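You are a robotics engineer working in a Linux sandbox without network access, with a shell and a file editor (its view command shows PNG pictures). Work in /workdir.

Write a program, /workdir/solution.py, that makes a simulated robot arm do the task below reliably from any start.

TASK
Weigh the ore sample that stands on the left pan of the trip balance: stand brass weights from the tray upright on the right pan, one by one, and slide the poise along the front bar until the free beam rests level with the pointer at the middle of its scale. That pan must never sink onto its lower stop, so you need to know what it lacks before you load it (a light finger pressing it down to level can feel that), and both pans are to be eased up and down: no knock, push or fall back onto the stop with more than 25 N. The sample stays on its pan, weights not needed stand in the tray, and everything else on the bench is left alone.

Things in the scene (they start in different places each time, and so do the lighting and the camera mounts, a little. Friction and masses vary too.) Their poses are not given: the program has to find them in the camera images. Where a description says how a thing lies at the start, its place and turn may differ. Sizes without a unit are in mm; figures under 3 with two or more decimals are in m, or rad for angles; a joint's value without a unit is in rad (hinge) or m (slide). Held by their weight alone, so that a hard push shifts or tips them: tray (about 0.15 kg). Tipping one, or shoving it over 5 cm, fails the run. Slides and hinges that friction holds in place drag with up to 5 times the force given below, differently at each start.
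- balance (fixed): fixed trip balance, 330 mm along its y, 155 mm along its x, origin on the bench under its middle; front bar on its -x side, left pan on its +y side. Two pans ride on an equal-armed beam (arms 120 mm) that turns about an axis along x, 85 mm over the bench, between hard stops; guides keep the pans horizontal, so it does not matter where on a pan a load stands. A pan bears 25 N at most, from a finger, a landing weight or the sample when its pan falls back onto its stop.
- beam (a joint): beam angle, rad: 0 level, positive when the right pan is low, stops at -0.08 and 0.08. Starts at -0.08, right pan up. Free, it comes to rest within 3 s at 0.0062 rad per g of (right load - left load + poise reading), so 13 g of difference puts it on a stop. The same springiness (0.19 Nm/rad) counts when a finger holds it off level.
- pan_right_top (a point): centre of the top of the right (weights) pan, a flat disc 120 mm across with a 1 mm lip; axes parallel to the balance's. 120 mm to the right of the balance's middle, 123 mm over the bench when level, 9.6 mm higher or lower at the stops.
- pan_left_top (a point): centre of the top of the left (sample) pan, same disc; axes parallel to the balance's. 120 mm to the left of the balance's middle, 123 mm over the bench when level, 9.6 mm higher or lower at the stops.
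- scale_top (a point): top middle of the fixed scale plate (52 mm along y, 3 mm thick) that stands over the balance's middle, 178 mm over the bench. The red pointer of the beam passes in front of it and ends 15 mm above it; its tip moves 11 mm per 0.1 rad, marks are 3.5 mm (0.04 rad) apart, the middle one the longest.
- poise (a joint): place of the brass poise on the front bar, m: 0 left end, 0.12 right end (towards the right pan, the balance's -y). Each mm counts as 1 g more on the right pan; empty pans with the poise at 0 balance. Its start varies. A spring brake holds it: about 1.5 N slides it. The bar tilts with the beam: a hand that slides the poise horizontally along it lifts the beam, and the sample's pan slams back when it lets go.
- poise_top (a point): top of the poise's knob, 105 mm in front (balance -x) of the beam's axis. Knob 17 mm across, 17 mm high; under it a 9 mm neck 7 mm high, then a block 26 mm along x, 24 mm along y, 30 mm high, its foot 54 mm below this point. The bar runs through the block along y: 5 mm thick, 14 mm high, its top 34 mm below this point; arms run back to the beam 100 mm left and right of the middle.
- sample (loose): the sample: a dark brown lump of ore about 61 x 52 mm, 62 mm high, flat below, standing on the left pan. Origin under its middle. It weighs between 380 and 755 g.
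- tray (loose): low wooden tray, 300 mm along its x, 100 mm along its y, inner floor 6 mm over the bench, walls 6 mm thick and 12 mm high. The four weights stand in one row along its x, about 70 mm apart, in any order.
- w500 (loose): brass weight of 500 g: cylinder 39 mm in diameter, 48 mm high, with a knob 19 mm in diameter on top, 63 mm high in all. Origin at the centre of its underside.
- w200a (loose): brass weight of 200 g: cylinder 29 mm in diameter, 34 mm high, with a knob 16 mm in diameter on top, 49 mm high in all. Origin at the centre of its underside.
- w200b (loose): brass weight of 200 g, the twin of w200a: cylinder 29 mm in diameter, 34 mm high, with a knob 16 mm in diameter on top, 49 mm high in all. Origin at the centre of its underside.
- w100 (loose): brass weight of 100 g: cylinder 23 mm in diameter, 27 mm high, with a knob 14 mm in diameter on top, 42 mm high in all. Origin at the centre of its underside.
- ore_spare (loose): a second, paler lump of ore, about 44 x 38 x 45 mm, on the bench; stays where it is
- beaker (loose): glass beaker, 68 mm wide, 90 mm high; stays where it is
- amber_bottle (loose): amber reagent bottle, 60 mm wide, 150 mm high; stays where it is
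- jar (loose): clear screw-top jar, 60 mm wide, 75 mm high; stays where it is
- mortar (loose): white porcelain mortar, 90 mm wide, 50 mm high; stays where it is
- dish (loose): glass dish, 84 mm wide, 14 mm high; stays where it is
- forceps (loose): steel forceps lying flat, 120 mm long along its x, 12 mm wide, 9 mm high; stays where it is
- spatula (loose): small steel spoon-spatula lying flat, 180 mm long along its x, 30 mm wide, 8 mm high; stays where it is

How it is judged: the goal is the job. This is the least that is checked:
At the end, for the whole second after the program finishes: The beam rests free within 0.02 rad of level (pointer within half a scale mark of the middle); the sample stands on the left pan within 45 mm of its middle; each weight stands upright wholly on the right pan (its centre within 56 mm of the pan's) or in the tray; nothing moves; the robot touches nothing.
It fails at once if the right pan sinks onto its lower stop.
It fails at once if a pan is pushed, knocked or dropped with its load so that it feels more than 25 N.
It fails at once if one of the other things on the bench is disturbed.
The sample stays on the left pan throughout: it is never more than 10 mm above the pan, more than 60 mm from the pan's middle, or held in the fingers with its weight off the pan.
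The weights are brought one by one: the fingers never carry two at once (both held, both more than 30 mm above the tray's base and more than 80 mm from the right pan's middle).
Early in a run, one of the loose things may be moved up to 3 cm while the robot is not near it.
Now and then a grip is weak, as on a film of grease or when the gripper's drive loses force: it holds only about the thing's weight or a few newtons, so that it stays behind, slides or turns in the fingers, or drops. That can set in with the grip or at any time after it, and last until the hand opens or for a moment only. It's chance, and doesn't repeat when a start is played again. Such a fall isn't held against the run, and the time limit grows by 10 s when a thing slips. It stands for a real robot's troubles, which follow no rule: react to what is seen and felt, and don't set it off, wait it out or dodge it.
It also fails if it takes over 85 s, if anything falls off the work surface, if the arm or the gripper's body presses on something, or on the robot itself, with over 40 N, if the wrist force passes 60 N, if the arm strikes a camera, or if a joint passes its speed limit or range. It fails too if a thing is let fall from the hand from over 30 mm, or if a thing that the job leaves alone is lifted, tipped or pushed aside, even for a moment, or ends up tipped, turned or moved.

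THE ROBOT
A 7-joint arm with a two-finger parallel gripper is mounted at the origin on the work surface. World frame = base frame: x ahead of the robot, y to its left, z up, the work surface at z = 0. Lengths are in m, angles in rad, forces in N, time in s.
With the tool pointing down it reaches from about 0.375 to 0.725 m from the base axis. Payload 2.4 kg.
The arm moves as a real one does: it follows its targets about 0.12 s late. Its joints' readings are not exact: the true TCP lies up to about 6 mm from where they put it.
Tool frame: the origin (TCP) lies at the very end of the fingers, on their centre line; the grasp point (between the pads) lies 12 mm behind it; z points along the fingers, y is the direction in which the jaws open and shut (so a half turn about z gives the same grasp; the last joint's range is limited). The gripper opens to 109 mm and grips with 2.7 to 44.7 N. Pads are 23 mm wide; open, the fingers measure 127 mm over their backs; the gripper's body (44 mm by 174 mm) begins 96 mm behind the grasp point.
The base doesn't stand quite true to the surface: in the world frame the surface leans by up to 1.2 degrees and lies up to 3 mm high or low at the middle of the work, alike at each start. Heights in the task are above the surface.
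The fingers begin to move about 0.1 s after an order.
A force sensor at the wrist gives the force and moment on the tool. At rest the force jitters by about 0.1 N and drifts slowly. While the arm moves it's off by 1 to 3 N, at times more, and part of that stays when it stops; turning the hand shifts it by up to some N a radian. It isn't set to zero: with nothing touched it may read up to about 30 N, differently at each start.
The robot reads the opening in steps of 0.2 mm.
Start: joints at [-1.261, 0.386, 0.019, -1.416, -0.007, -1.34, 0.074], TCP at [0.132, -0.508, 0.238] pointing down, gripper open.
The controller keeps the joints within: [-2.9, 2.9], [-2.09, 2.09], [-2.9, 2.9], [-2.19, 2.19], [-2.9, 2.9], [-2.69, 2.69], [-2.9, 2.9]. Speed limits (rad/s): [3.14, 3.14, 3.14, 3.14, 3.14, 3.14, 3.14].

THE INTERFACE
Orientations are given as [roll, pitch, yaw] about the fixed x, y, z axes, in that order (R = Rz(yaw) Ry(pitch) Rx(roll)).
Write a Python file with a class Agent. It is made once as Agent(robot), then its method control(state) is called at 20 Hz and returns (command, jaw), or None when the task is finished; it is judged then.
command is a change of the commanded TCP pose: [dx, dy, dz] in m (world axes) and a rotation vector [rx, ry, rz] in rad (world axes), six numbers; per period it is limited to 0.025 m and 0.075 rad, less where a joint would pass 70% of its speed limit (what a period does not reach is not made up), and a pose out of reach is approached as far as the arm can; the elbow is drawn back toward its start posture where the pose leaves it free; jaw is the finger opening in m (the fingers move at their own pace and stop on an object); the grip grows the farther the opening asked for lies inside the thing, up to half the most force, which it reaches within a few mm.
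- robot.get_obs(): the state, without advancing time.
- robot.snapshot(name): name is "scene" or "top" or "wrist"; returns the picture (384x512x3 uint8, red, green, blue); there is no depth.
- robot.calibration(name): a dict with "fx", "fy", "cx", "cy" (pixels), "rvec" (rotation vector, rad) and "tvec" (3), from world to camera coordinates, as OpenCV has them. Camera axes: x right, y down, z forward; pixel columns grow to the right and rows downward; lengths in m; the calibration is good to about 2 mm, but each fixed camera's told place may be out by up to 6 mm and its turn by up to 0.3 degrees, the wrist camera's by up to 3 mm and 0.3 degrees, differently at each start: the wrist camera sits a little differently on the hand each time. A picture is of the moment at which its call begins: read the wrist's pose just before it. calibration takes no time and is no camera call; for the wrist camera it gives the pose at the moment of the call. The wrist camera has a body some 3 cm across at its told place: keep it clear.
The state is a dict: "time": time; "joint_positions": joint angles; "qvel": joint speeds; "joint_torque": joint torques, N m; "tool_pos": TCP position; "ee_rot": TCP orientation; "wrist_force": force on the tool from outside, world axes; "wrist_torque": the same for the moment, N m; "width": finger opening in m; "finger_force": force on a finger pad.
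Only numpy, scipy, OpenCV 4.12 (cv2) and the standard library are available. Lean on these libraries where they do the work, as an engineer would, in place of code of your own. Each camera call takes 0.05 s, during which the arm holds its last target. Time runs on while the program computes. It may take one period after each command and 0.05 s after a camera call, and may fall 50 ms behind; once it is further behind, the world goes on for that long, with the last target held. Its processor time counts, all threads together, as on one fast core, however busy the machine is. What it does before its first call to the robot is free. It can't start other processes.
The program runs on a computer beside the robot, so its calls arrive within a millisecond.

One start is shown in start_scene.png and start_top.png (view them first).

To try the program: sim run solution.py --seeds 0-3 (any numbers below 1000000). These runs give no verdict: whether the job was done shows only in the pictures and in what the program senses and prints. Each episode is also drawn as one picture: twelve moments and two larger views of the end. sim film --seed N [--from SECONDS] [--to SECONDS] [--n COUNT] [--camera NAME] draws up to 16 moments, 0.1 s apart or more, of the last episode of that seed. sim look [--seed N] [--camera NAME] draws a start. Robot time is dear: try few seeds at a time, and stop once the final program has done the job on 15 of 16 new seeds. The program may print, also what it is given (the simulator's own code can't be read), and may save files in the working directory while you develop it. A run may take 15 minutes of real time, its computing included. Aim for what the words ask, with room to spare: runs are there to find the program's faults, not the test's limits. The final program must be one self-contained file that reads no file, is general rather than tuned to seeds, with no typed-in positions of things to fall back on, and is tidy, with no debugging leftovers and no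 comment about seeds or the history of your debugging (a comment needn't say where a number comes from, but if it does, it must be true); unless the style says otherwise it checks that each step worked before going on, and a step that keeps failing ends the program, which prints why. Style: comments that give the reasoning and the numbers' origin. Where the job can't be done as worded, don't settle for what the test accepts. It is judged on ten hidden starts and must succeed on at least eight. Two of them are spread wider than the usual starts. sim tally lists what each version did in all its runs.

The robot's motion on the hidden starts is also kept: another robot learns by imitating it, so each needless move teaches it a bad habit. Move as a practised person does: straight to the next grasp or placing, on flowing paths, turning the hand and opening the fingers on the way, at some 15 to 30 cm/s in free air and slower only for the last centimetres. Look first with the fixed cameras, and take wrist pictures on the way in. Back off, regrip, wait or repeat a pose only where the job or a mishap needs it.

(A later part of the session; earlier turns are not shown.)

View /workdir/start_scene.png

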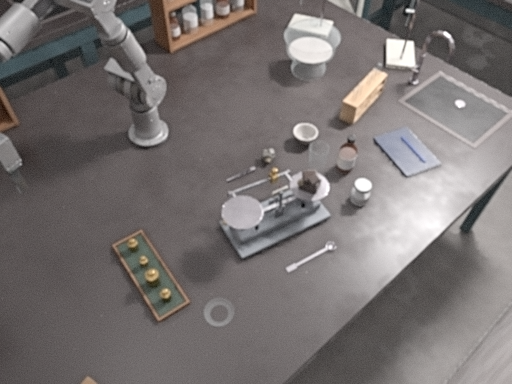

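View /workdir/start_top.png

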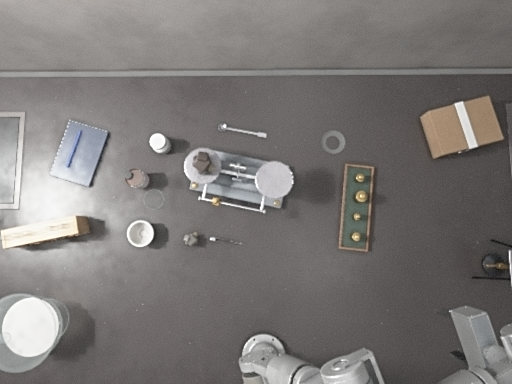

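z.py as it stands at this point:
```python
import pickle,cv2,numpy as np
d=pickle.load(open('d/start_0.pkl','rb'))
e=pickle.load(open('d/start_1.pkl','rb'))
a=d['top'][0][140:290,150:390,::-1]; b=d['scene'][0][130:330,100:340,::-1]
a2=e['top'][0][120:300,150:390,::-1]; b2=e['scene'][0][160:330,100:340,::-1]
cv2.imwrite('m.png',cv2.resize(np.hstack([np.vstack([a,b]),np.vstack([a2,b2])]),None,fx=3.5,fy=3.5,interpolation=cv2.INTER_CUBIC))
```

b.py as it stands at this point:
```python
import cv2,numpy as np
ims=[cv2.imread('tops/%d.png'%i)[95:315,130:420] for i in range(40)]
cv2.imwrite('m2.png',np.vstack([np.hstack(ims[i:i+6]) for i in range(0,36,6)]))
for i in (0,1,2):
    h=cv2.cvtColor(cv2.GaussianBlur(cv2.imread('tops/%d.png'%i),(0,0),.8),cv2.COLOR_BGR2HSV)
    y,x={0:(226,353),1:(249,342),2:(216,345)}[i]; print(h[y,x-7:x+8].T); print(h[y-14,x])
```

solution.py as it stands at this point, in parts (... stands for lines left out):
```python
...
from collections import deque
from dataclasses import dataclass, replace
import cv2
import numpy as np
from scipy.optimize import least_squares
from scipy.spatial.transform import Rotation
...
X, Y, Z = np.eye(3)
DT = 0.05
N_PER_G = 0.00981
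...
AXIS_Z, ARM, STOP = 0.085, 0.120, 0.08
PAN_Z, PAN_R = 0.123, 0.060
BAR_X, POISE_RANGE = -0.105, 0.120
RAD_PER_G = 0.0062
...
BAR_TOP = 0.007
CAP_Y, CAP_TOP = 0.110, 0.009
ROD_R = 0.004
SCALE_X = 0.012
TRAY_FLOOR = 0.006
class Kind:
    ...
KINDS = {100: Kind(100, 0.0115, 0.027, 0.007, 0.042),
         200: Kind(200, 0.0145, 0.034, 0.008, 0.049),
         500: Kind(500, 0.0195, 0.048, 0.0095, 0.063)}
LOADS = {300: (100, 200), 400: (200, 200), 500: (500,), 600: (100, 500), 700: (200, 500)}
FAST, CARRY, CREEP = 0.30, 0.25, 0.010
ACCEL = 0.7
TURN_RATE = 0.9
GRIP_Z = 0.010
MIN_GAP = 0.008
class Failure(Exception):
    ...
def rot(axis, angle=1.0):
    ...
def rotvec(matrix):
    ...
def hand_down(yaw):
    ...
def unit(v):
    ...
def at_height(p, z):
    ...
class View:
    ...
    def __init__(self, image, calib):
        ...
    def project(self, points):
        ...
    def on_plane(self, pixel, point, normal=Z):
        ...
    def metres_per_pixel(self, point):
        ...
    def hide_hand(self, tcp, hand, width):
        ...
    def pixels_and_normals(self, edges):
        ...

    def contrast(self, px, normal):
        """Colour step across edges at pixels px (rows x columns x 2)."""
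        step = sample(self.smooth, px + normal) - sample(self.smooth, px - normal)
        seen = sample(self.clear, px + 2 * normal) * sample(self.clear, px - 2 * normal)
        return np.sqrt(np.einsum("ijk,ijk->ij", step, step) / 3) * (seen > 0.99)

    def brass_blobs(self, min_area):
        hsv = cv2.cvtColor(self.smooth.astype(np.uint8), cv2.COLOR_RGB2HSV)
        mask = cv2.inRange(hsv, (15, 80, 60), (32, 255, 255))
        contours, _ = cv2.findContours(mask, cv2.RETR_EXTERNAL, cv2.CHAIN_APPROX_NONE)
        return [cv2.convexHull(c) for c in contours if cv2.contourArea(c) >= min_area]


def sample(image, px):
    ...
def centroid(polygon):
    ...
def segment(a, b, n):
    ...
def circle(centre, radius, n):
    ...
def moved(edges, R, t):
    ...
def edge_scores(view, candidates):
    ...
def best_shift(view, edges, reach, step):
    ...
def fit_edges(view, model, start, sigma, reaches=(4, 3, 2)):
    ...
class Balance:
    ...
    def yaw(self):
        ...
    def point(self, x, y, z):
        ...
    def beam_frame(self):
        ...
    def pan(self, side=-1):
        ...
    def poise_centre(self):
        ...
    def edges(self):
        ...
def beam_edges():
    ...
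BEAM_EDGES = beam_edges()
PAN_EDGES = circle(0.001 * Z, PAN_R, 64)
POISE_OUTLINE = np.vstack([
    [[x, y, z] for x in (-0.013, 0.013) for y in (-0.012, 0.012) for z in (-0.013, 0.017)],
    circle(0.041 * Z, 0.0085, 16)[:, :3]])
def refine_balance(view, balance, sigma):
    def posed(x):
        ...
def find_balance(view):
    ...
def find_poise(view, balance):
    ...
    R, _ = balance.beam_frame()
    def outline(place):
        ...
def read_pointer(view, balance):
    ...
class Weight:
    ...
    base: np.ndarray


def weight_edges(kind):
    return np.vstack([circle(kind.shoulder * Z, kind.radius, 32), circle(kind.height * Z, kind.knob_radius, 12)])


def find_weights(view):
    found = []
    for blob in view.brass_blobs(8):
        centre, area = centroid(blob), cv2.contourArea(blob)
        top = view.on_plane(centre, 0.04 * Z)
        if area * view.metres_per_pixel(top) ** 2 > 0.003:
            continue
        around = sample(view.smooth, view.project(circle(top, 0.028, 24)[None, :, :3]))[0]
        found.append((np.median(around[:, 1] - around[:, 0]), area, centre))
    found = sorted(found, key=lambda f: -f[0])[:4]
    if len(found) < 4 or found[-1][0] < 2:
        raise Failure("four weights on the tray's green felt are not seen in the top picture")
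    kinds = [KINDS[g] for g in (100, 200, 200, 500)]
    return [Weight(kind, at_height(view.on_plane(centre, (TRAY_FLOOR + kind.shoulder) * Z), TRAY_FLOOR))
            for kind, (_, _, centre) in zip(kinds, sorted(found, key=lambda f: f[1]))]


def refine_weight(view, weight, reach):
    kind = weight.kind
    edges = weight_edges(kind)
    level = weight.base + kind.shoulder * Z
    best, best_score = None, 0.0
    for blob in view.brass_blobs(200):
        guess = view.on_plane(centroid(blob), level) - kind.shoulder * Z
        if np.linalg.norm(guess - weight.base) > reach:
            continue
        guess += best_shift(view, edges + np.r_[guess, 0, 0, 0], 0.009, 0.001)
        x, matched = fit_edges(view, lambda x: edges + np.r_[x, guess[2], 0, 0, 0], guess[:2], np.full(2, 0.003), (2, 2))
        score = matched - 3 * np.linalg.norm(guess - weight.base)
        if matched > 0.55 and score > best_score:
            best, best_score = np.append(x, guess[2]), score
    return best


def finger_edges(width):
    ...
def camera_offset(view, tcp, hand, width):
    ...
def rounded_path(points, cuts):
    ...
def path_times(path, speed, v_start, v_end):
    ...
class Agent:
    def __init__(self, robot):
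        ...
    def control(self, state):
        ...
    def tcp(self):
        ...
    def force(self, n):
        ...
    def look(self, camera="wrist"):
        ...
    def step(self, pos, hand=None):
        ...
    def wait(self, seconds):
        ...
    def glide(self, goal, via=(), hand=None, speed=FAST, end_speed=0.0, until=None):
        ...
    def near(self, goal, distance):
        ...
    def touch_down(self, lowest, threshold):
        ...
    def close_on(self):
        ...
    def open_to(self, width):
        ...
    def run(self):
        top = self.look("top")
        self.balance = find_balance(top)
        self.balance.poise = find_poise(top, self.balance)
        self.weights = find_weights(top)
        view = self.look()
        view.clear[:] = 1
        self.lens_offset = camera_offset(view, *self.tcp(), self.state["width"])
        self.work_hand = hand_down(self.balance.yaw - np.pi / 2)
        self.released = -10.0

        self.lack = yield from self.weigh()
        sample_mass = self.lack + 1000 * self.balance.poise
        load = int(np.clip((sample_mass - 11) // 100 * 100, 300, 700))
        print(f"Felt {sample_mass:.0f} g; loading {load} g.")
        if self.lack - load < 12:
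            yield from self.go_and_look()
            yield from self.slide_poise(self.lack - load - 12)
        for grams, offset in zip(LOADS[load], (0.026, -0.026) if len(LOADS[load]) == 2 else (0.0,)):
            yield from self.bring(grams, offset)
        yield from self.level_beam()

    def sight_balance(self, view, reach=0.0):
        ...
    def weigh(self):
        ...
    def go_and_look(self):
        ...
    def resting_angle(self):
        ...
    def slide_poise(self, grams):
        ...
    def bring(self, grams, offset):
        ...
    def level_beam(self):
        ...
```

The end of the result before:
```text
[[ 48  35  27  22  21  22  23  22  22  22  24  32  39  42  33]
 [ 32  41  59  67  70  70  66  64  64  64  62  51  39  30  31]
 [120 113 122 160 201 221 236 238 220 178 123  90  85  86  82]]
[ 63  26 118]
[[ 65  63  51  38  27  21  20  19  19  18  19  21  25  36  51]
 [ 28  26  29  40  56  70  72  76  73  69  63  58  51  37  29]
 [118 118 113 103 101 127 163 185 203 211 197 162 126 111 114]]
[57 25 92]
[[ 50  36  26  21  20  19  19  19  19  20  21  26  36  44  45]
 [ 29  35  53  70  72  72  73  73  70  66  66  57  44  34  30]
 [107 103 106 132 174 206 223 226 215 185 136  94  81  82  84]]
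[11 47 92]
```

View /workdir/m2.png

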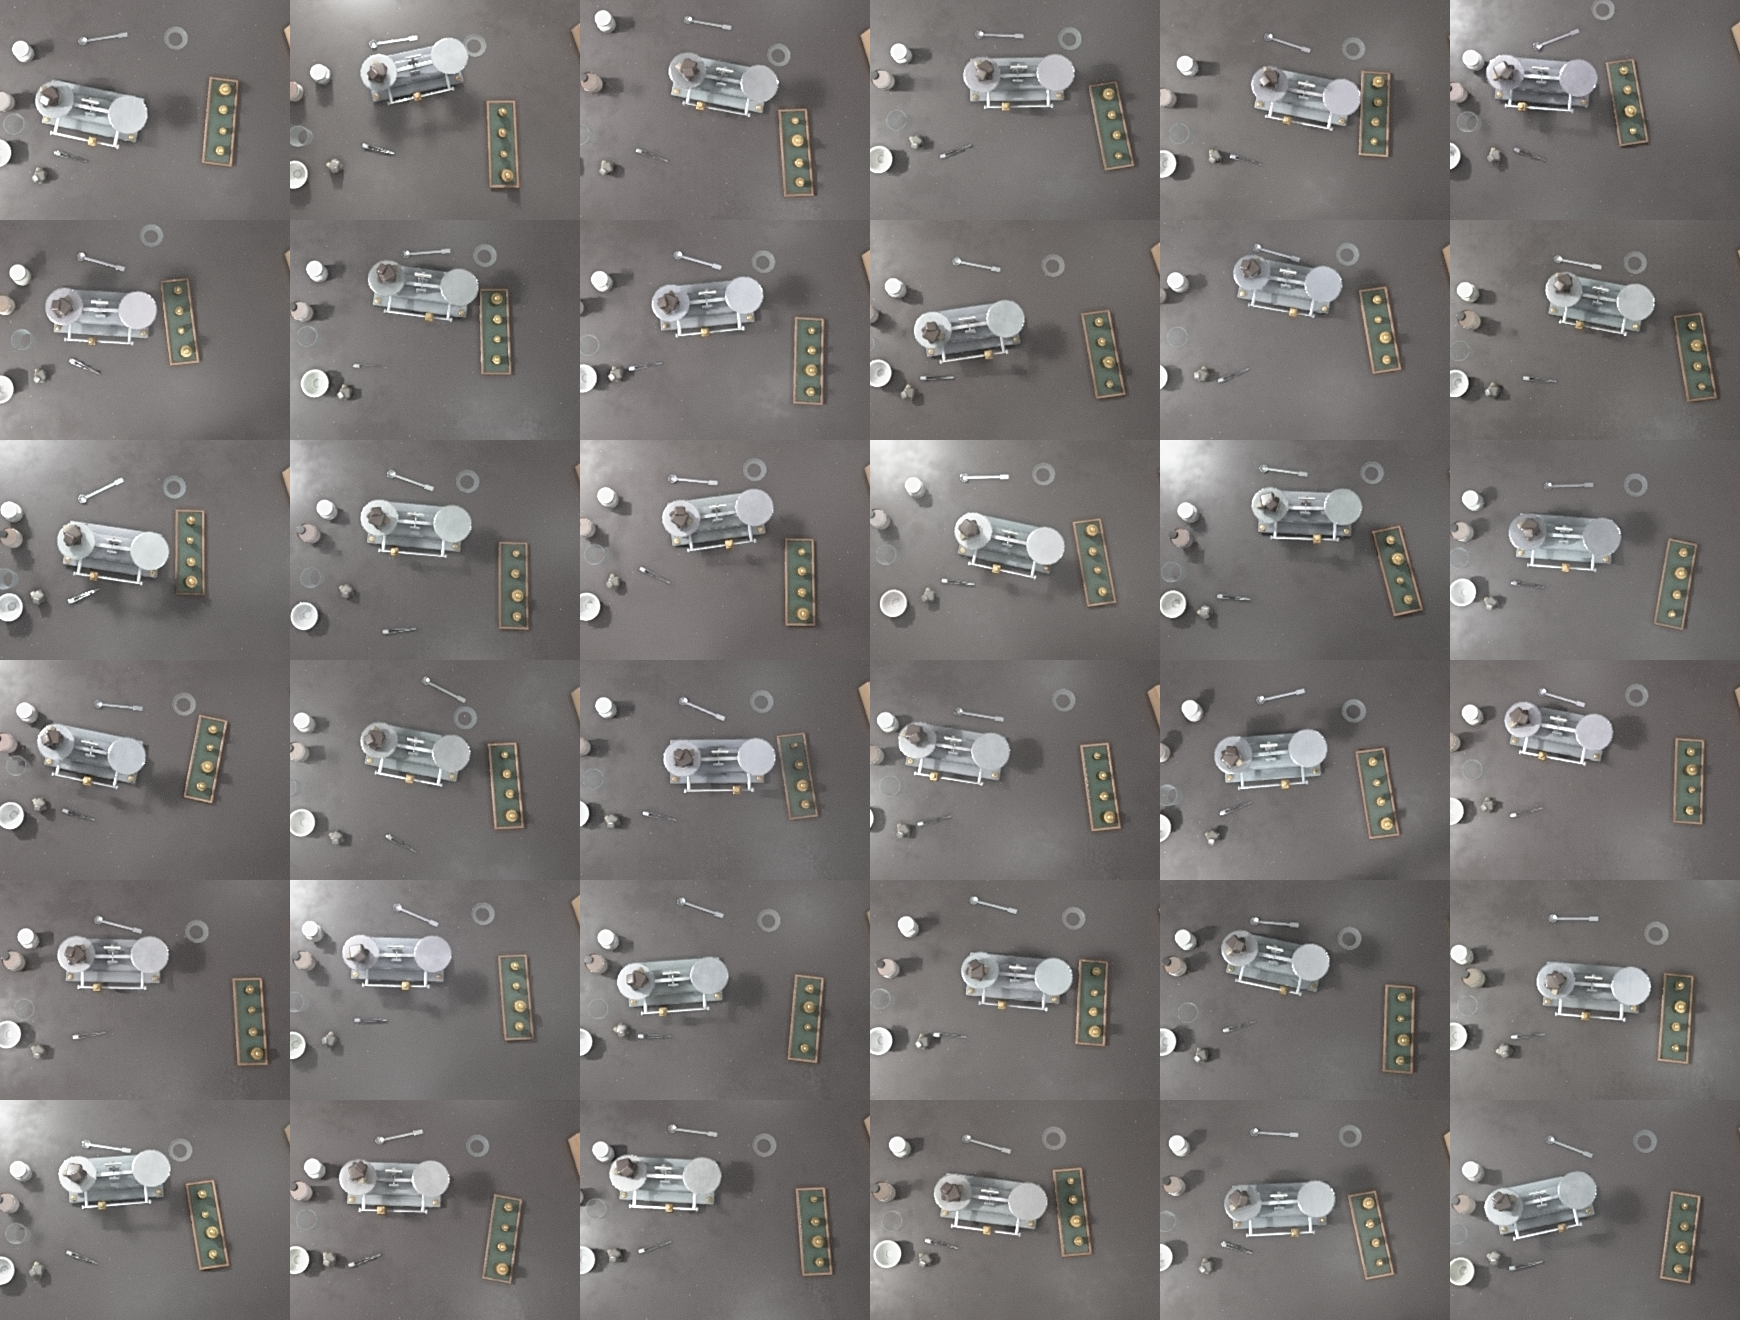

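```bash
cd /workdir; python3 - <<'E'
s=open('solution.py').read()
a=s.index("        hsv = cv2.cvtColor"); b=s.index("        contours, _ = cv2.findContours(mask")
s=s[:a]+"""        r, g, b = cv2.split(self.smooth)
        mask = (np.minimum(r, g) - b > yellowness * (r + 30)).astype(np.uint8)
"""+s[b:]
s=s.replace("def brass_blobs(self, min_area):","def brass_blobs(self, min_area):\n        yellowness = 0.12")
open('solution.py','w').write(s)
E
cat > b.py <<'E'
import pickle,time
from solution import *
k=pickle.load(open('d/start_0.pkl','rb'))['top'][1]
ims=[]
for i in range(40):
    im=cv2.imread('tops/%d.png'%i); v=View(im[:,:,::-1].copy(),k); t=time.time()
    im=cv2.resize(im,None,fx=2,fy=2)
    try:
        b=find_balance(v); p=find_poise(v,b); W=find_weights(v)
        A=sorted(cv2.contourArea(c) for c in v.brass_blobs(3) for w in W if np.linalg.norm(centroid(c)-v.project(w.base+.03*Z))<4)
        print(i,b.origin.round(3),round(b.yaw,2),p,A,round(min(np.linalg.norm((w.base-b.pan())[:2]) for w in W),3),round(time.time()-t,3))
        for q in v.project(b.edges()[::3,:3]): cv2.circle(im,tuple((q*2+.5).round().astype(int).tolist()),1,(0,0,255),-1)
        for w in W: cv2.putText(im,str(w.kind.grams//100),tuple((v.project(w.base)*2+[30,0]).astype(int).tolist()),0,.7,(0,255,255),2)
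    except Failure as e: print(i,e)
    cv2.drawContours(im,[c*2 for c in v.brass_blobs(3)],-1,(255,0,0),1)
    ims.append(im[220:620,290:830])
cv2.imwrite('m2.png',np.vstack([np.hstack(ims[i:i+4]) for i in range(8,24,4)]))
E
python3 b.py; python3 a.py
```

View /workdir/m2.png

View /workdir/m.png

```text
0 four weights on the tray's green felt are not seen in the top picture
1 [ 0.68   0.012 -0.   ] 0.21 0.052500000000000005 [52.0, 79.5, 89.0, 169.5] 0.255 0.135
2 [ 0.639 -0.049 -0.   ] -0.21 0.0095 [60.5, 96.5, 103.0, 188.5] 0.175 0.125
3 four weights on the tray's green felt are not seen in the top picture
4 four weights on the tray's green felt are not seen in the top picture
5 [ 0.644  0.115 -0.   ] -0.09 0.0072499999999999995 [50.0, 81.0, 82.0, 161.5] 0.165 0.123
6 [0.601 0.086 0.   ] -0.07 None [48.0, 67.5, 73.5, 153.0] 0.147 0.132
7 [ 0.685 -0.018  0.   ] -0.14 0.0975 [58.5, 84.5, 91.5, 154.0] 0.139 0.106
8 [0.631 0.001 0.   ] 0.09 0.04625 [48.5, 84.5, 91.0, 164.5] 0.263 0.084
9 [ 0.55   0.093 -0.   ] 0.14 0.10975 [53.0, 80.5, 90.0, 170.5] 0.322 0.111
10 [ 0.7    0.001 -0.   ] -0.2 0.10225 [55.0, 94.5, 97.0, 180.0] 0.198 0.08
11 [ 0.643 -0.069  0.   ] -0.21 0.021500000000000002 [59.0, 86.5, 95.5, 174.0] 0.22 0.096
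12 [0.546 0.047 0.   ] -0.15 0.014000000000000002 [46.0, 77.0, 81.0, 152.0] 0.149 0.112
13 [ 0.626  0.006 -0.   ] -0.1 0.00275 [51.5, 80.0, 91.0, 169.0] 0.243 0.122
14 four weights on the tray's green felt are not seen in the top picture
15 four weights on the tray's green felt are not seen in the top picture
16 [ 0.674 -0.06  -0.   ] -0.05 0.10375 [53.0, 91.5, 92.5, 182.0] 0.2 0.107
17 [0.582 0.041 0.   ] -0.08 0.0735 [53.5, 86.0, 88.0, 165.0] 0.287 0.105
18 [0.602 0.119 0.   ] -0.22 0.0705 [44.5, 84.0, 85.0, 158.0] 0.269 0.106
19 four weights on the tray's green felt are not seen in the top picture
20 four weights on the tray's green felt are not seen in the top picture
21 four weights on the tray's green felt are not seen in the top picture
22 four weights on the tray's green felt are not seen in the top picture
23 [ 0.676  0.063 -0.   ] -0.21 0.02925 [49.0, 78.0, 85.0, 161.5] 0.341 0.118
24 four weights on the tray's green felt are not seen in the top picture
25 [ 0.652  0.069 -0.   ] -0.04 0.0975 [45.5, 74.5, 84.5, 152.5] 0.288 0.121
26 [ 0.57   0.113 -0.   ] 0.06 0.0235 [49.5, 76.5, 77.5, 152.0] 0.346 0.099
27 [ 0.585 -0.06  -0.   ] -0.11 0.027 [48.0, 83.0, 93.5, 177.0] 0.162 0.129
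28 [0.645 0.042 0.   ] -0.22 0.11624999999999999 [46.5, 79.0, 86.5, 171.5] 0.334 0.108
29 [ 0.553 -0.051  0.   ] -0.09 0.045 [53.0, 87.0, 91.5, 184.5] 0.183 0.131
30 [0.656 0.042 0.   ] 0.07 0.013000000000000001 [49.0, 77.0, 83.5, 180.5] 0.194 0.093
31 four weights on the tray's green felt are not seen in the top picture
32 [0.646 0.135 0.   ] -0.06 0.07975 [44.5, 82.0, 88.0, 169.0] 0.389 0.129
33 [0.573 0.023 0.   ] -0.14 0.0645 [56.5, 92.5, 96.0, 172.5] 0.165 0.129
34 four weights on the tray's green felt are not seen in the top picture
35 [0.569 0.117 0.   ] 0.21 None [47.5, 80.5, 87.5, 157.0] 0.372 0.124
36 [ 0.566 -0.011  0.   ] -0.07 0.10675 [58.0, 84.5, 88.0, 160.5] 0.219 0.091
37 four weights on the tray's green felt are not seen in the top picture
38 four weights on the tray's green felt are not seen in the top picture
39 [0.615 0.035 0.   ] -0.09 0.030500000000000003 [56.5, 94.5, 103.0, 166.0] 0.166 0.132
Traceback (most recent call last):
  File "/workdir/a.py", line 10, in <module>
    t=time.time(); v=View(sh[0][1],sh[0][2]); b=find_balance(v); print(b.origin,b.yaw,find_poise(v,b),find_weights(v),time.time()-t); W=find_weights(v)
                                                                                                      ~~~~~~~~~~~~^^^
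  File "/workdir/solution.py", line 338, in find_weights
    raise Failure("four weights on the tray's green felt are not seen in the top picture")
solution.Failure: four weights on the tray's green felt are not seen in the top picture
```

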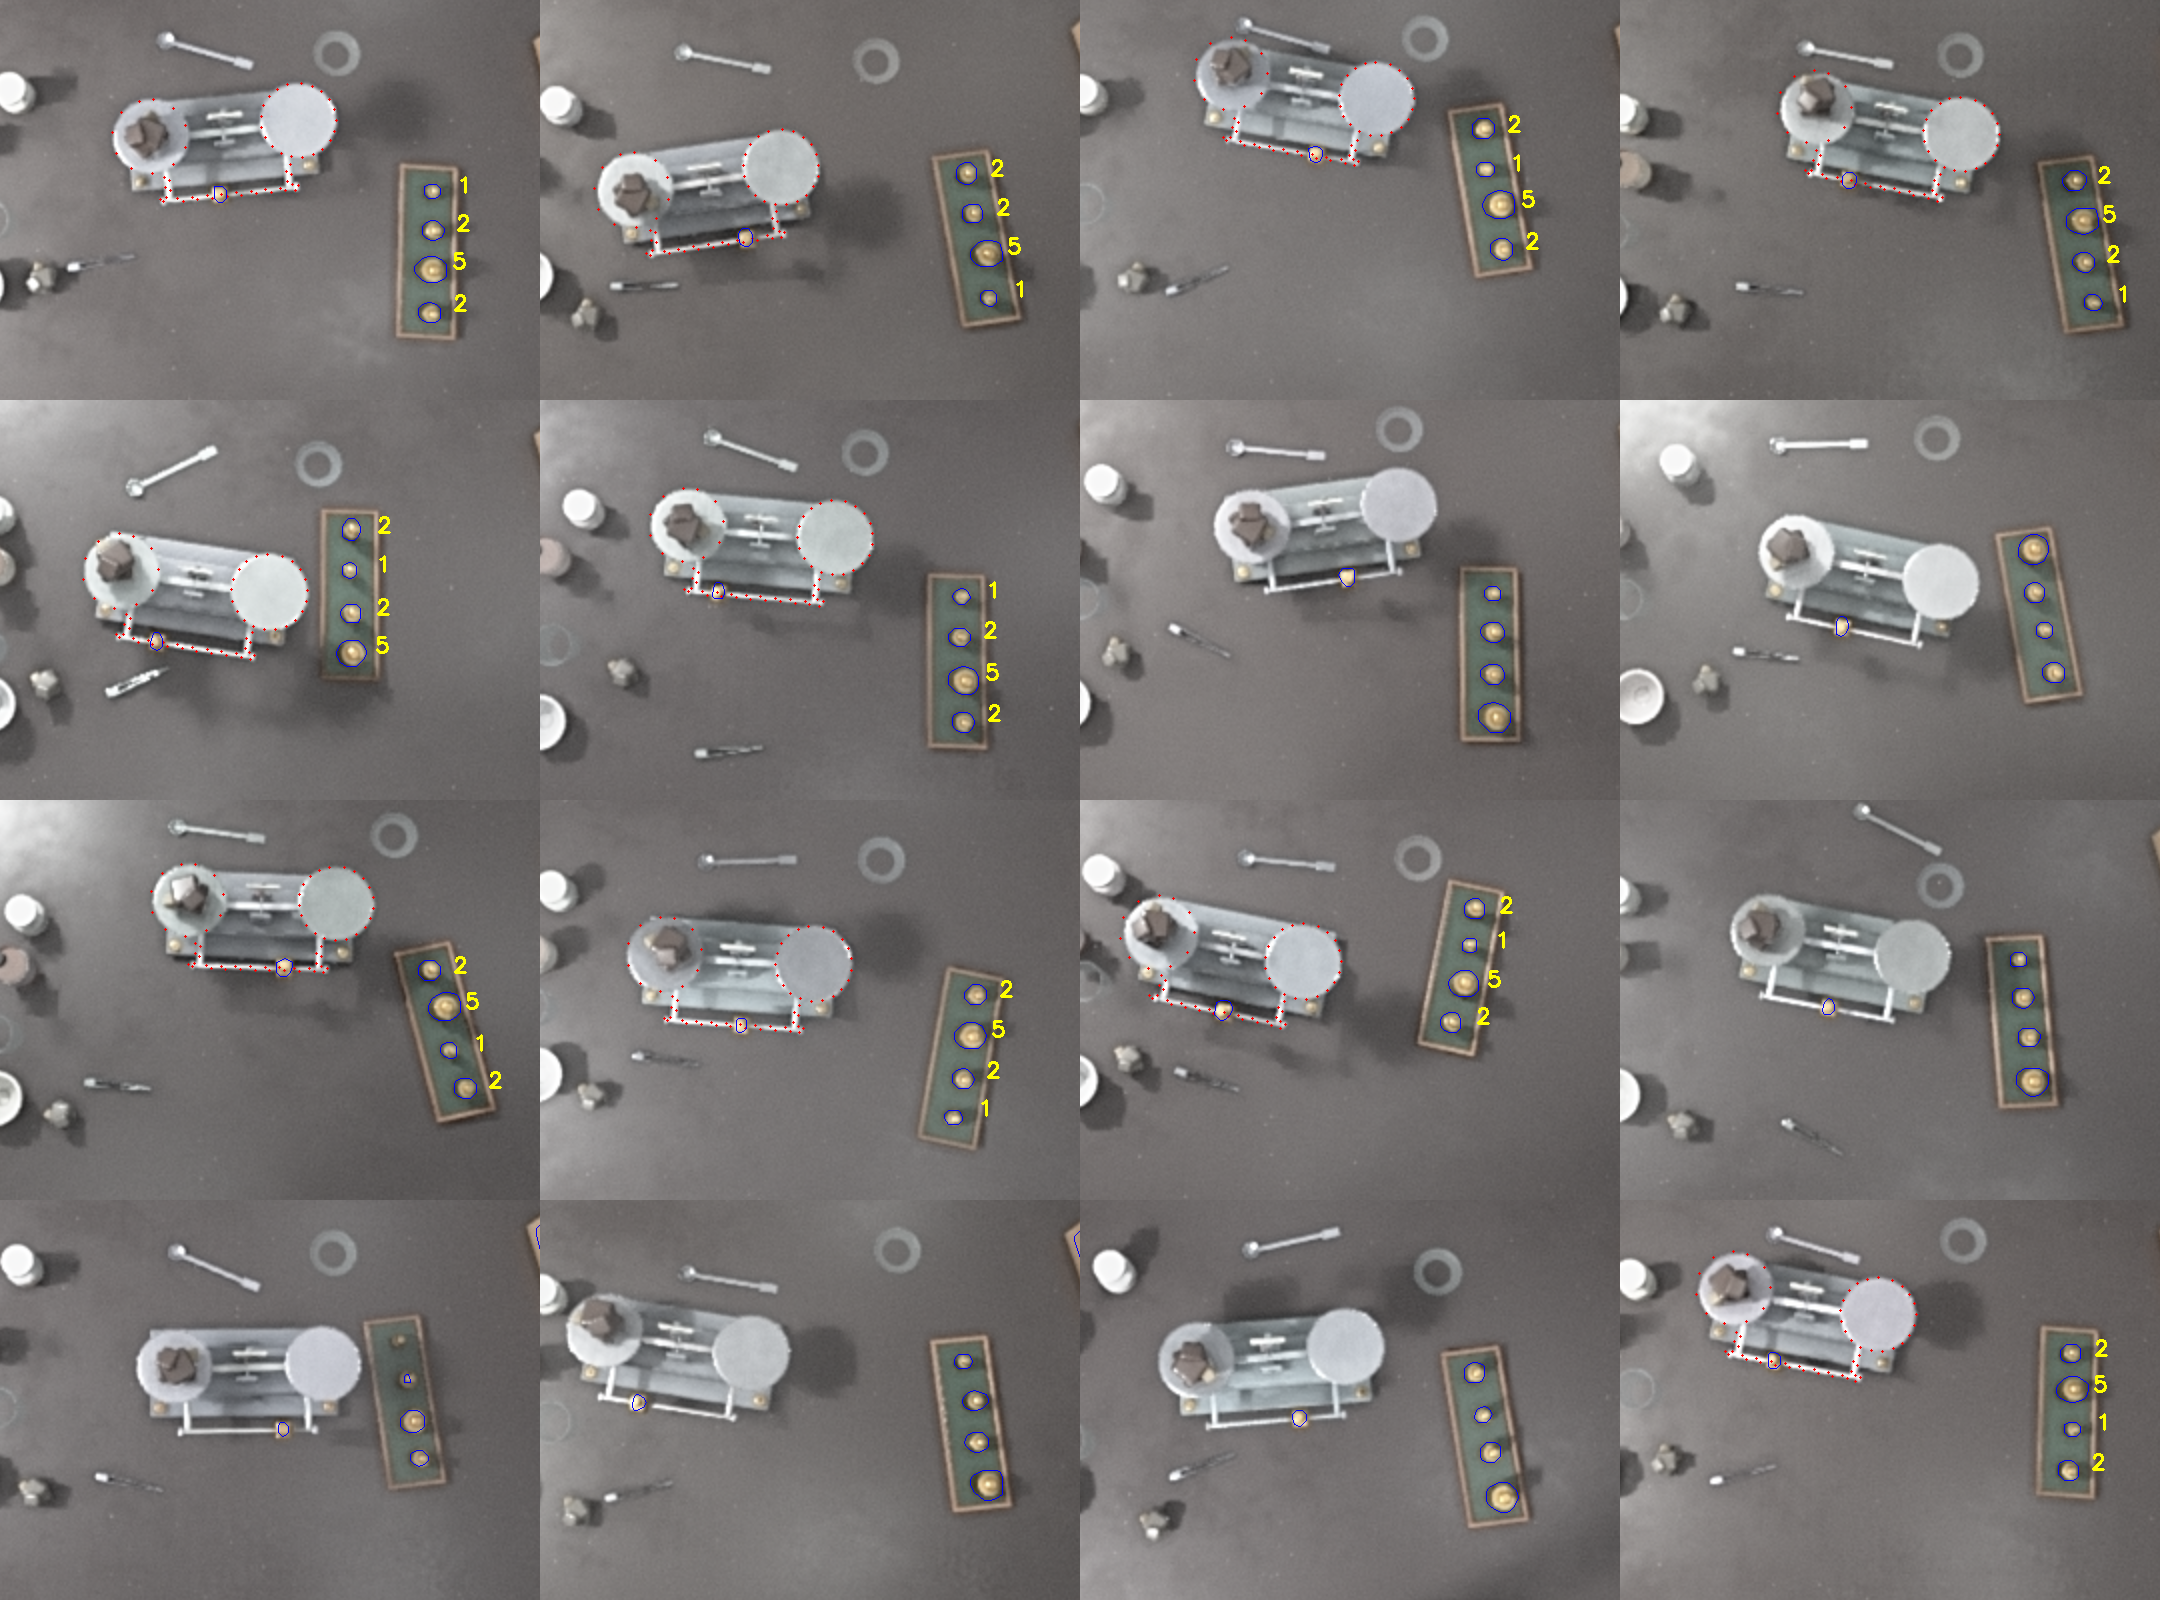

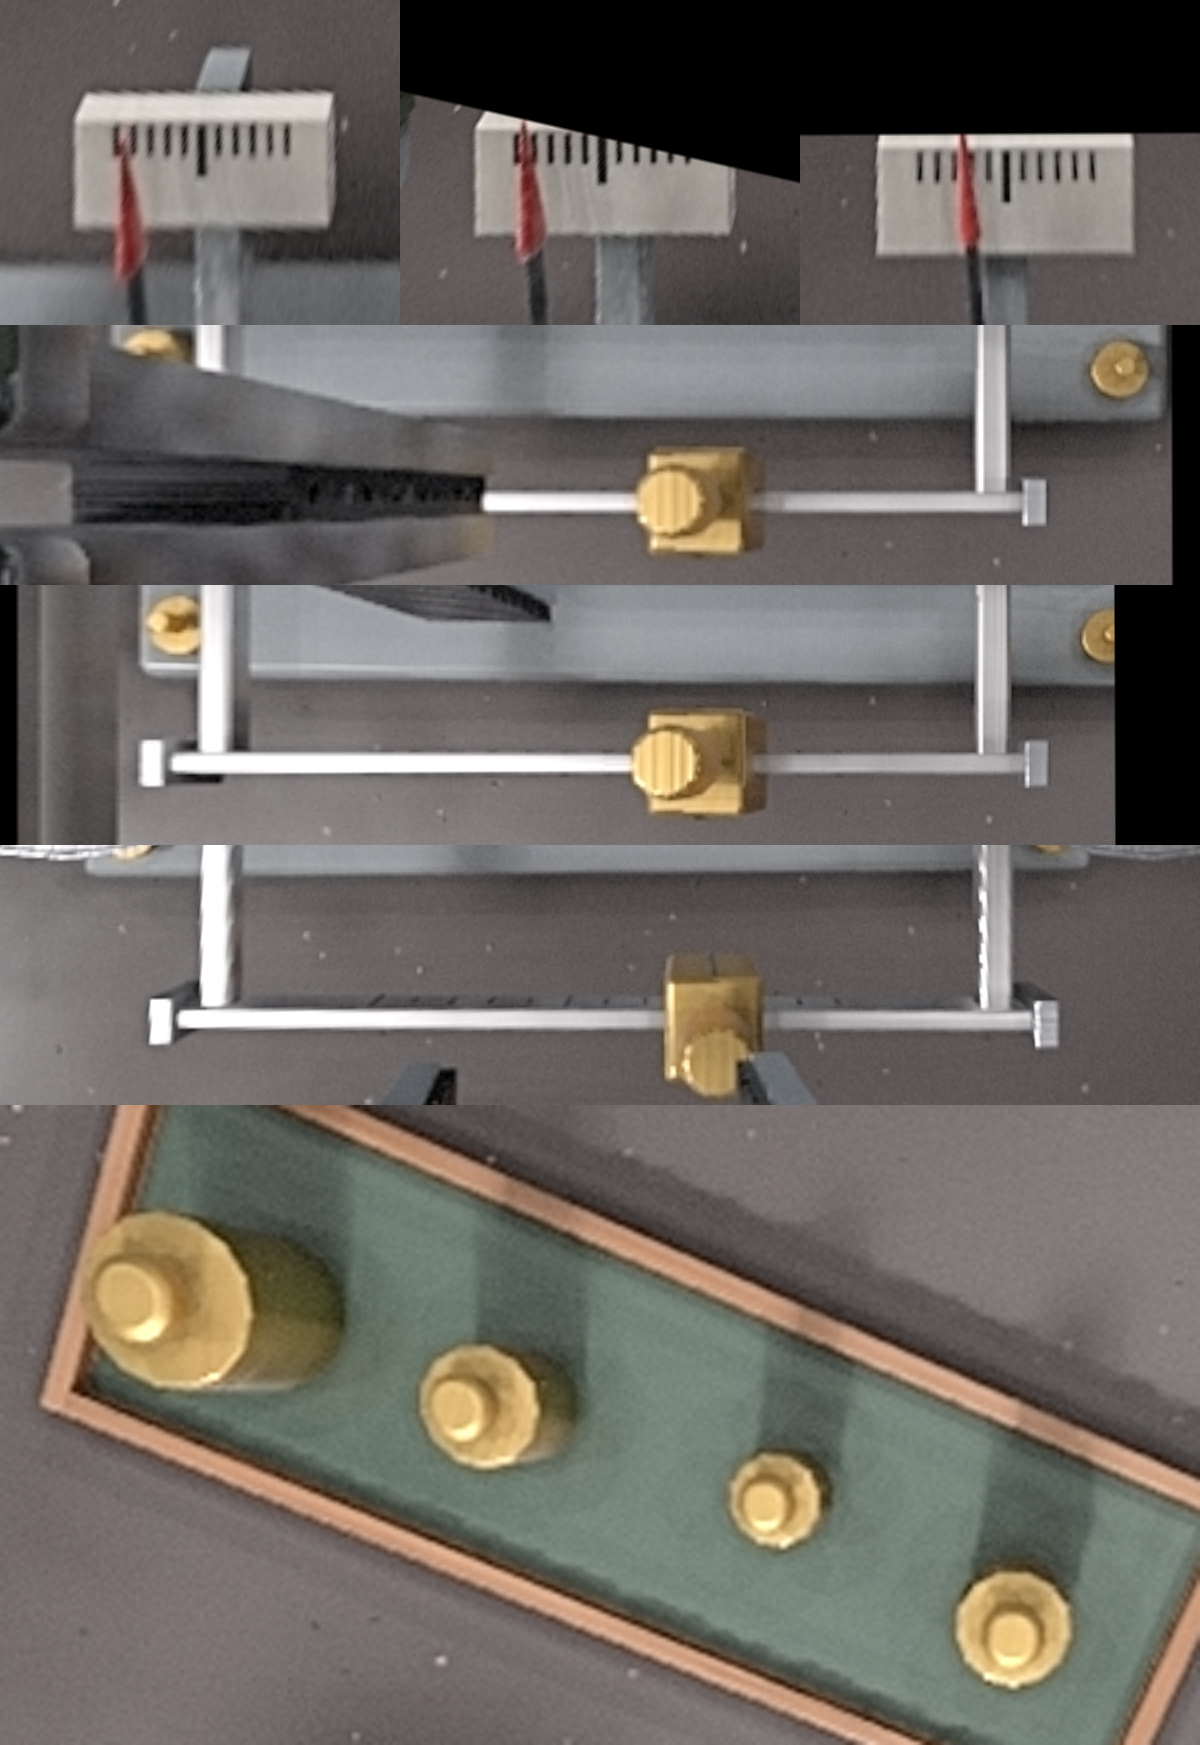

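```bash
cd /workdir; python3 - <<'E'
s=open('solution.py').read()
a=s.index("def find_weights"); b=s.index("def refine_weight")
s=s[:a]+'''def bench_map(view, origin, R, half, cell):
    x, y = np.meshgrid(np.arange(-half[0], half[0], cell), np.arange(-half[1], half[1], cell))
    points = origin + np.stack([x, y, 0 * x], axis=-1) @ R.T
    return sample(view.smooth, view.project(points)), points


def find_tray(view):
    green = view.smooth[..., 1] - view.smooth[..., 0]
    green = cv2.GaussianBlur(green, (0, 0), 1.5) - cv2.blur(green, (61, 61))
    mask = cv2.morphologyEx((green > 3.5).astype(np.uint8), cv2.MORPH_CLOSE, np.ones((13, 13), np.uint8))
    rim = np.vstack([segment((-0.14, s * y, 0.012), (0.14, s * y, 0.012), 16) for s in (-1, 1) for y in (0.044, 0.05)]
                    + [segment((s * x, -0.04, 0.012), (s * x, 0.04, 0.012), 8) for s in (-1, 1) for x in (0.144, 0.15)])
    found = []
    for contour in cv2.findContours(mask, cv2.RETR_EXTERNAL, cv2.CHAIN_APPROX_SIMPLE)[0]:
        corners = np.array([view.on_plane(c, TRAY_FLOOR * Z) for c in cv2.boxPoints(cv2.minAreaRect(contour))])
        short, long = sorted(np.diff(corners[:3], axis=0), key=np.linalg.norm)
        if 0.2 < np.linalg.norm(long) < 0.36 and 0.04 < np.linalg.norm(short) < 0.13:
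            centre, yaw = at_height(corners.mean(axis=0), 0), np.arctan(long[1] / long[0])
            centre += best_shift(view, moved(rim, rot(Z, yaw), centre), 0.03, 0.002)
            x, matched = fit_edges(view, lambda x: moved(rim, rot(Z, x[2]), at_height(x, 0)),
                                   [*centre[:2], yaw], np.array([0.004, 0.004, 0.04]), (2, 2))
            found.append((matched, x))
    matched, x = max(found, key=lambda f: f[0], default=(0, None))
    if matched < 0.4:
        raise Failure("the tray is not recognised in the top picture")
    return at_height(x, 0), x[2]


def find_weights(view, centre, yaw):
    cell = 0.002
    rgb, points = bench_map(view, centre + 0.04 * Z, rot(Z, yaw), (0.136, 0.032), cell)
    brass = rgb[..., :2].min(axis=2) - rgb[..., 2] + 0.25 * rgb[..., 0]
    brass -= np.percentile(brass, 30)
    peaks, found = cv2.GaussianBlur(brass, (0, 0), 3), []
    for _ in range(4):
        _, top, _, (col, row) = cv2.minMaxLoc(peaks)
        distance = np.linalg.norm(points - points[row, col], axis=2)
        blob = (distance < 0.028) & (brass > 0.5 * top)
        found.append((blob.sum(), at_height(points[blob].mean(axis=0), TRAY_FLOOR)))
        peaks[distance < 0.038] = 0
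    global DBG; DBG=sorted(int(f[0]) for f in found)
    return [Weight(KINDS[grams], base) for grams, (_, base) in zip((100, 200, 200, 500), sorted(found, key=lambda f: f[0]))]


'''+s[b:]
s=s.replace("self.weights = find_weights(top)","self.tray = find_tray(top)\n        self.weights = find_weights(top, *self.tray)")
open('solution.py','w').write(s)
E
sed -i 's/find_weights(v)/find_weights(v,*find_tray(v))/g' a.py b.py; sed -i 's/^        A=sorted.*/        import solution; A=solution.DBG/' b.py;  python3 b.py; python3 a.py
```

View /workdir/m.png

```text
0 [0.543 0.115 0.   ] -0.22 0.0875 [140, 186, 190, 307] 0.325 0.351
1 [ 0.68   0.012 -0.   ] 0.21 0.052500000000000005 [141, 174, 180, 281] 0.255 0.237
2 [ 0.639 -0.049 -0.   ] -0.21 0.0095 [136, 172, 174, 306] 0.174 0.176
3 [ 0.648 -0.068 -0.   ] 0.01 0.0205 [137, 175, 176, 286] 0.204 0.225
4 [ 0.595 -0.055 -0.   ] -0.21 0.02525 [142, 161, 178, 289] 0.14 0.203
5 [ 0.644  0.115 -0.   ] -0.09 0.0072499999999999995 [141, 188, 198, 302] 0.165 0.188
6 [0.601 0.086 0.   ] -0.07 None [131, 153, 174, 288] 0.147 0.193
7 the tray is not recognised in the top picture
8 [0.631 0.001 0.   ] 0.09 0.04625 [131, 168, 173, 297] 0.261 0.181
9 [ 0.55   0.093 -0.   ] 0.14 0.10975 [134, 181, 183, 285] 0.323 0.21
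10 [ 0.7    0.001 -0.   ] -0.2 0.10225 [140, 166, 180, 291] 0.198 0.348
11 [ 0.643 -0.069  0.   ] -0.21 0.021500000000000002 [133, 160, 176, 292] 0.22 0.19
12 [0.546 0.047 0.   ] -0.15 0.014000000000000002 [150, 191, 202, 285] 0.15 0.219
13 [ 0.626  0.006 -0.   ] -0.1 0.00275 [140, 169, 183, 296] 0.242 0.212
14 [ 0.651 -0.033  0.   ] 0.13 0.08574999999999999 [144, 184, 185, 299] 0.219 0.142
15 [ 0.57  -0.036 -0.   ] -0.22 0.04325 [142, 176, 178, 302] 0.174 0.305
16 [ 0.674 -0.06  -0.   ] -0.05 0.10375 [141, 177, 190, 300] 0.2 0.208
17 [0.582 0.041 0.   ] -0.08 0.0735 [130, 173, 188, 294] 0.287 0.269
18 [0.602 0.119 0.   ] -0.22 0.0705 [142, 182, 189, 294] 0.269 0.154
19 [ 0.607  0.009 -0.   ] -0.2 0.06525 [126, 179, 182, 294] 0.194 0.198
20 [ 0.572 -0.037 -0.   ] -0.0 0.12 [128, 143, 174, 271] 0.156 0.272
21 [0.61  0.139 0.   ] -0.18 0.014499999999999999 [134, 168, 174, 276] 0.365 0.345
22 [0.59  0.054 0.   ] 0.07 0.09925 [139, 182, 184, 318] 0.23 0.226
23 [ 0.676  0.063 -0.   ] -0.21 0.02925 [138, 161, 164, 256] 0.341 0.346
24 [ 0.646  0.047 -0.   ] -0.03 0.01125 [143, 170, 175, 275] 0.362 0.148
25 [ 0.652  0.069 -0.   ] -0.04 0.0975 [146, 172, 174, 295] 0.289 0.217
26 [ 0.57   0.113 -0.   ] 0.06 0.0235 [133, 169, 186, 276] 0.346 0.182
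27 the tray is not recognised in the top picture
28 [0.645 0.042 0.   ] -0.22 0.11624999999999999 [128, 179, 185, 277] 0.333 0.265
29 [ 0.553 -0.051  0.   ] -0.09 0.045 [148, 150, 189, 299] 0.184 0.18
30 [0.656 0.042 0.   ] 0.07 0.013000000000000001 [135, 182, 185, 323] 0.196 0.32
31 [ 0.635  0.076 -0.   ] -0.05 0.025 [139, 175, 181, 294] 0.281 0.222
32 [0.646 0.135 0.   ] -0.06 0.07975 [139, 173, 183, 293] 0.388 0.184
33 [0.573 0.023 0.   ] -0.14 0.0645 [133, 149, 186, 280] 0.166 0.333
34 [ 0.561  0.028 -0.   ] 0.04 None [126, 164, 171, 276] 0.187 0.263
35 [0.569 0.117 0.   ] 0.21 None [138, 169, 178, 287] 0.371 0.23
36 [ 0.566 -0.011  0.   ] -0.07 0.10675 [135, 169, 170, 274] 0.22 0.193
37 [0.587 0.136 0.   ] 0.11 None [131, 161, 168, 300] 0.47 0.262
38 [ 0.595  0.044 -0.   ] 0.04 0.06025 [140, 175, 181, 293] 0.277 0.269
39 [0.615 0.035 0.   ] -0.09 0.030500000000000003 [139, 163, 175, 280] 0.166 0.267
[0.5431 0.1149 0.    ] -0.21888934638493848 0.0875 [Weight(kind=Kind(grams=100, radius=0.0115, shoulder=0.027, knob_radius=0.007, height=0.042), base=array([ 0.4665, -0.3232,  0.006 ])), Weight(kind=Kind(grams=200, radius=0.0145, shoulder=0.034, knob_radius=0.008, height=0.049), base=array([ 0.5388, -0.3274,  0.006 ])), Weight(kind=Kind(grams=200, radius=0.0145, shoulder=0.034, knob_radius=0.008, height=0.049), base=array([ 0.401 , -0.3109,  0.006 ])), Weight(kind=Kind(grams=500, radius=0.0195, shoulder=0.048, knob_radius=0.0095, height=0.063), base=array([ 0.6085, -0.3361,  0.006 ]))] 0.23636364936828613
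[ 0.0014 -0.0015  0.0016] 0.02774786949157715
4 [0.5436 0.1097 0.0027] [ 0.5132 -0.0068  0.1346] [ 0.004  -0.0161 -0.2382] 0.84375 0.08925  0.07496047019958496
5 [ 0.5389  0.1065 -0.0048] [ 0.5121 -0.0046  0.1325] [-0.0402 -0.0025 -0.2286] 0.7872340425531915 0.0865 -0.06481108242847985 0.07177186012268066
6 [ 0.5402  0.1074 -0.0045] [ 0.5117 -0.0049  0.1314] [-0.0308 -0.0218 -0.2197] 0.8222222222222222 0.08574999999999999  0.05565786361694336
7 [0.5409 0.1107 0.0008] [ 0.5131 -0.0048  0.1341] [-0.0077 -0.0129 -0.2212] 0.7886178861788617 0.087  0.04903221130371094
8 [ 0.5364  0.1121 -0.0041] [ 0.5132 -0.0051  0.1286] [ 0.0007  0.0219 -0.2194] 0.6447368421052632 0.08574999999999999 -0.07916443843571443 0.056003570556640625
9 [ 0.5393  0.112  -0.0017] [ 0.5127 -0.0054  0.1301] [ 0.0064  0.0024 -0.2268] 0.7721518987341772 0.08725  0.06691217422485352
10 [0.5424 0.1105 0.0012] [ 0.5153 -0.0054  0.1344] [-0.0048 -0.0023 -0.2262] 0.9411764705882353 0.09  0.06832599639892578
[ 0.4665 -0.3232  0.006 ] [ 0.4637 -0.3306  0.006 ] 0.03522777557373047
[ 0.5388 -0.3274  0.006 ] [ 0.5365 -0.3345  0.006 ] 0.04250144958496094
[ 0.401  -0.3109  0.006 ] [ 0.3982 -0.316   0.006 ] 0.018971681594848633
[ 0.6085 -0.3361  0.006 ] None 0.0046803951263427734
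Traceback (most recent call last):
  File "/workdir/a.py", line 23, in <module>
    t=time.time();r=refine_weight(v,w,.05); print(w.base,r,time.time()-t); E.append(weight_edges(w.kind)+np.r_[r,0,0,0])
                                                                                    ~~~~~~~~~~~~~~~~~~~~^~~~~~~~~~~~~~~
ValueError: operands could not be broadcast together with shapes (44,6) (4,)
```

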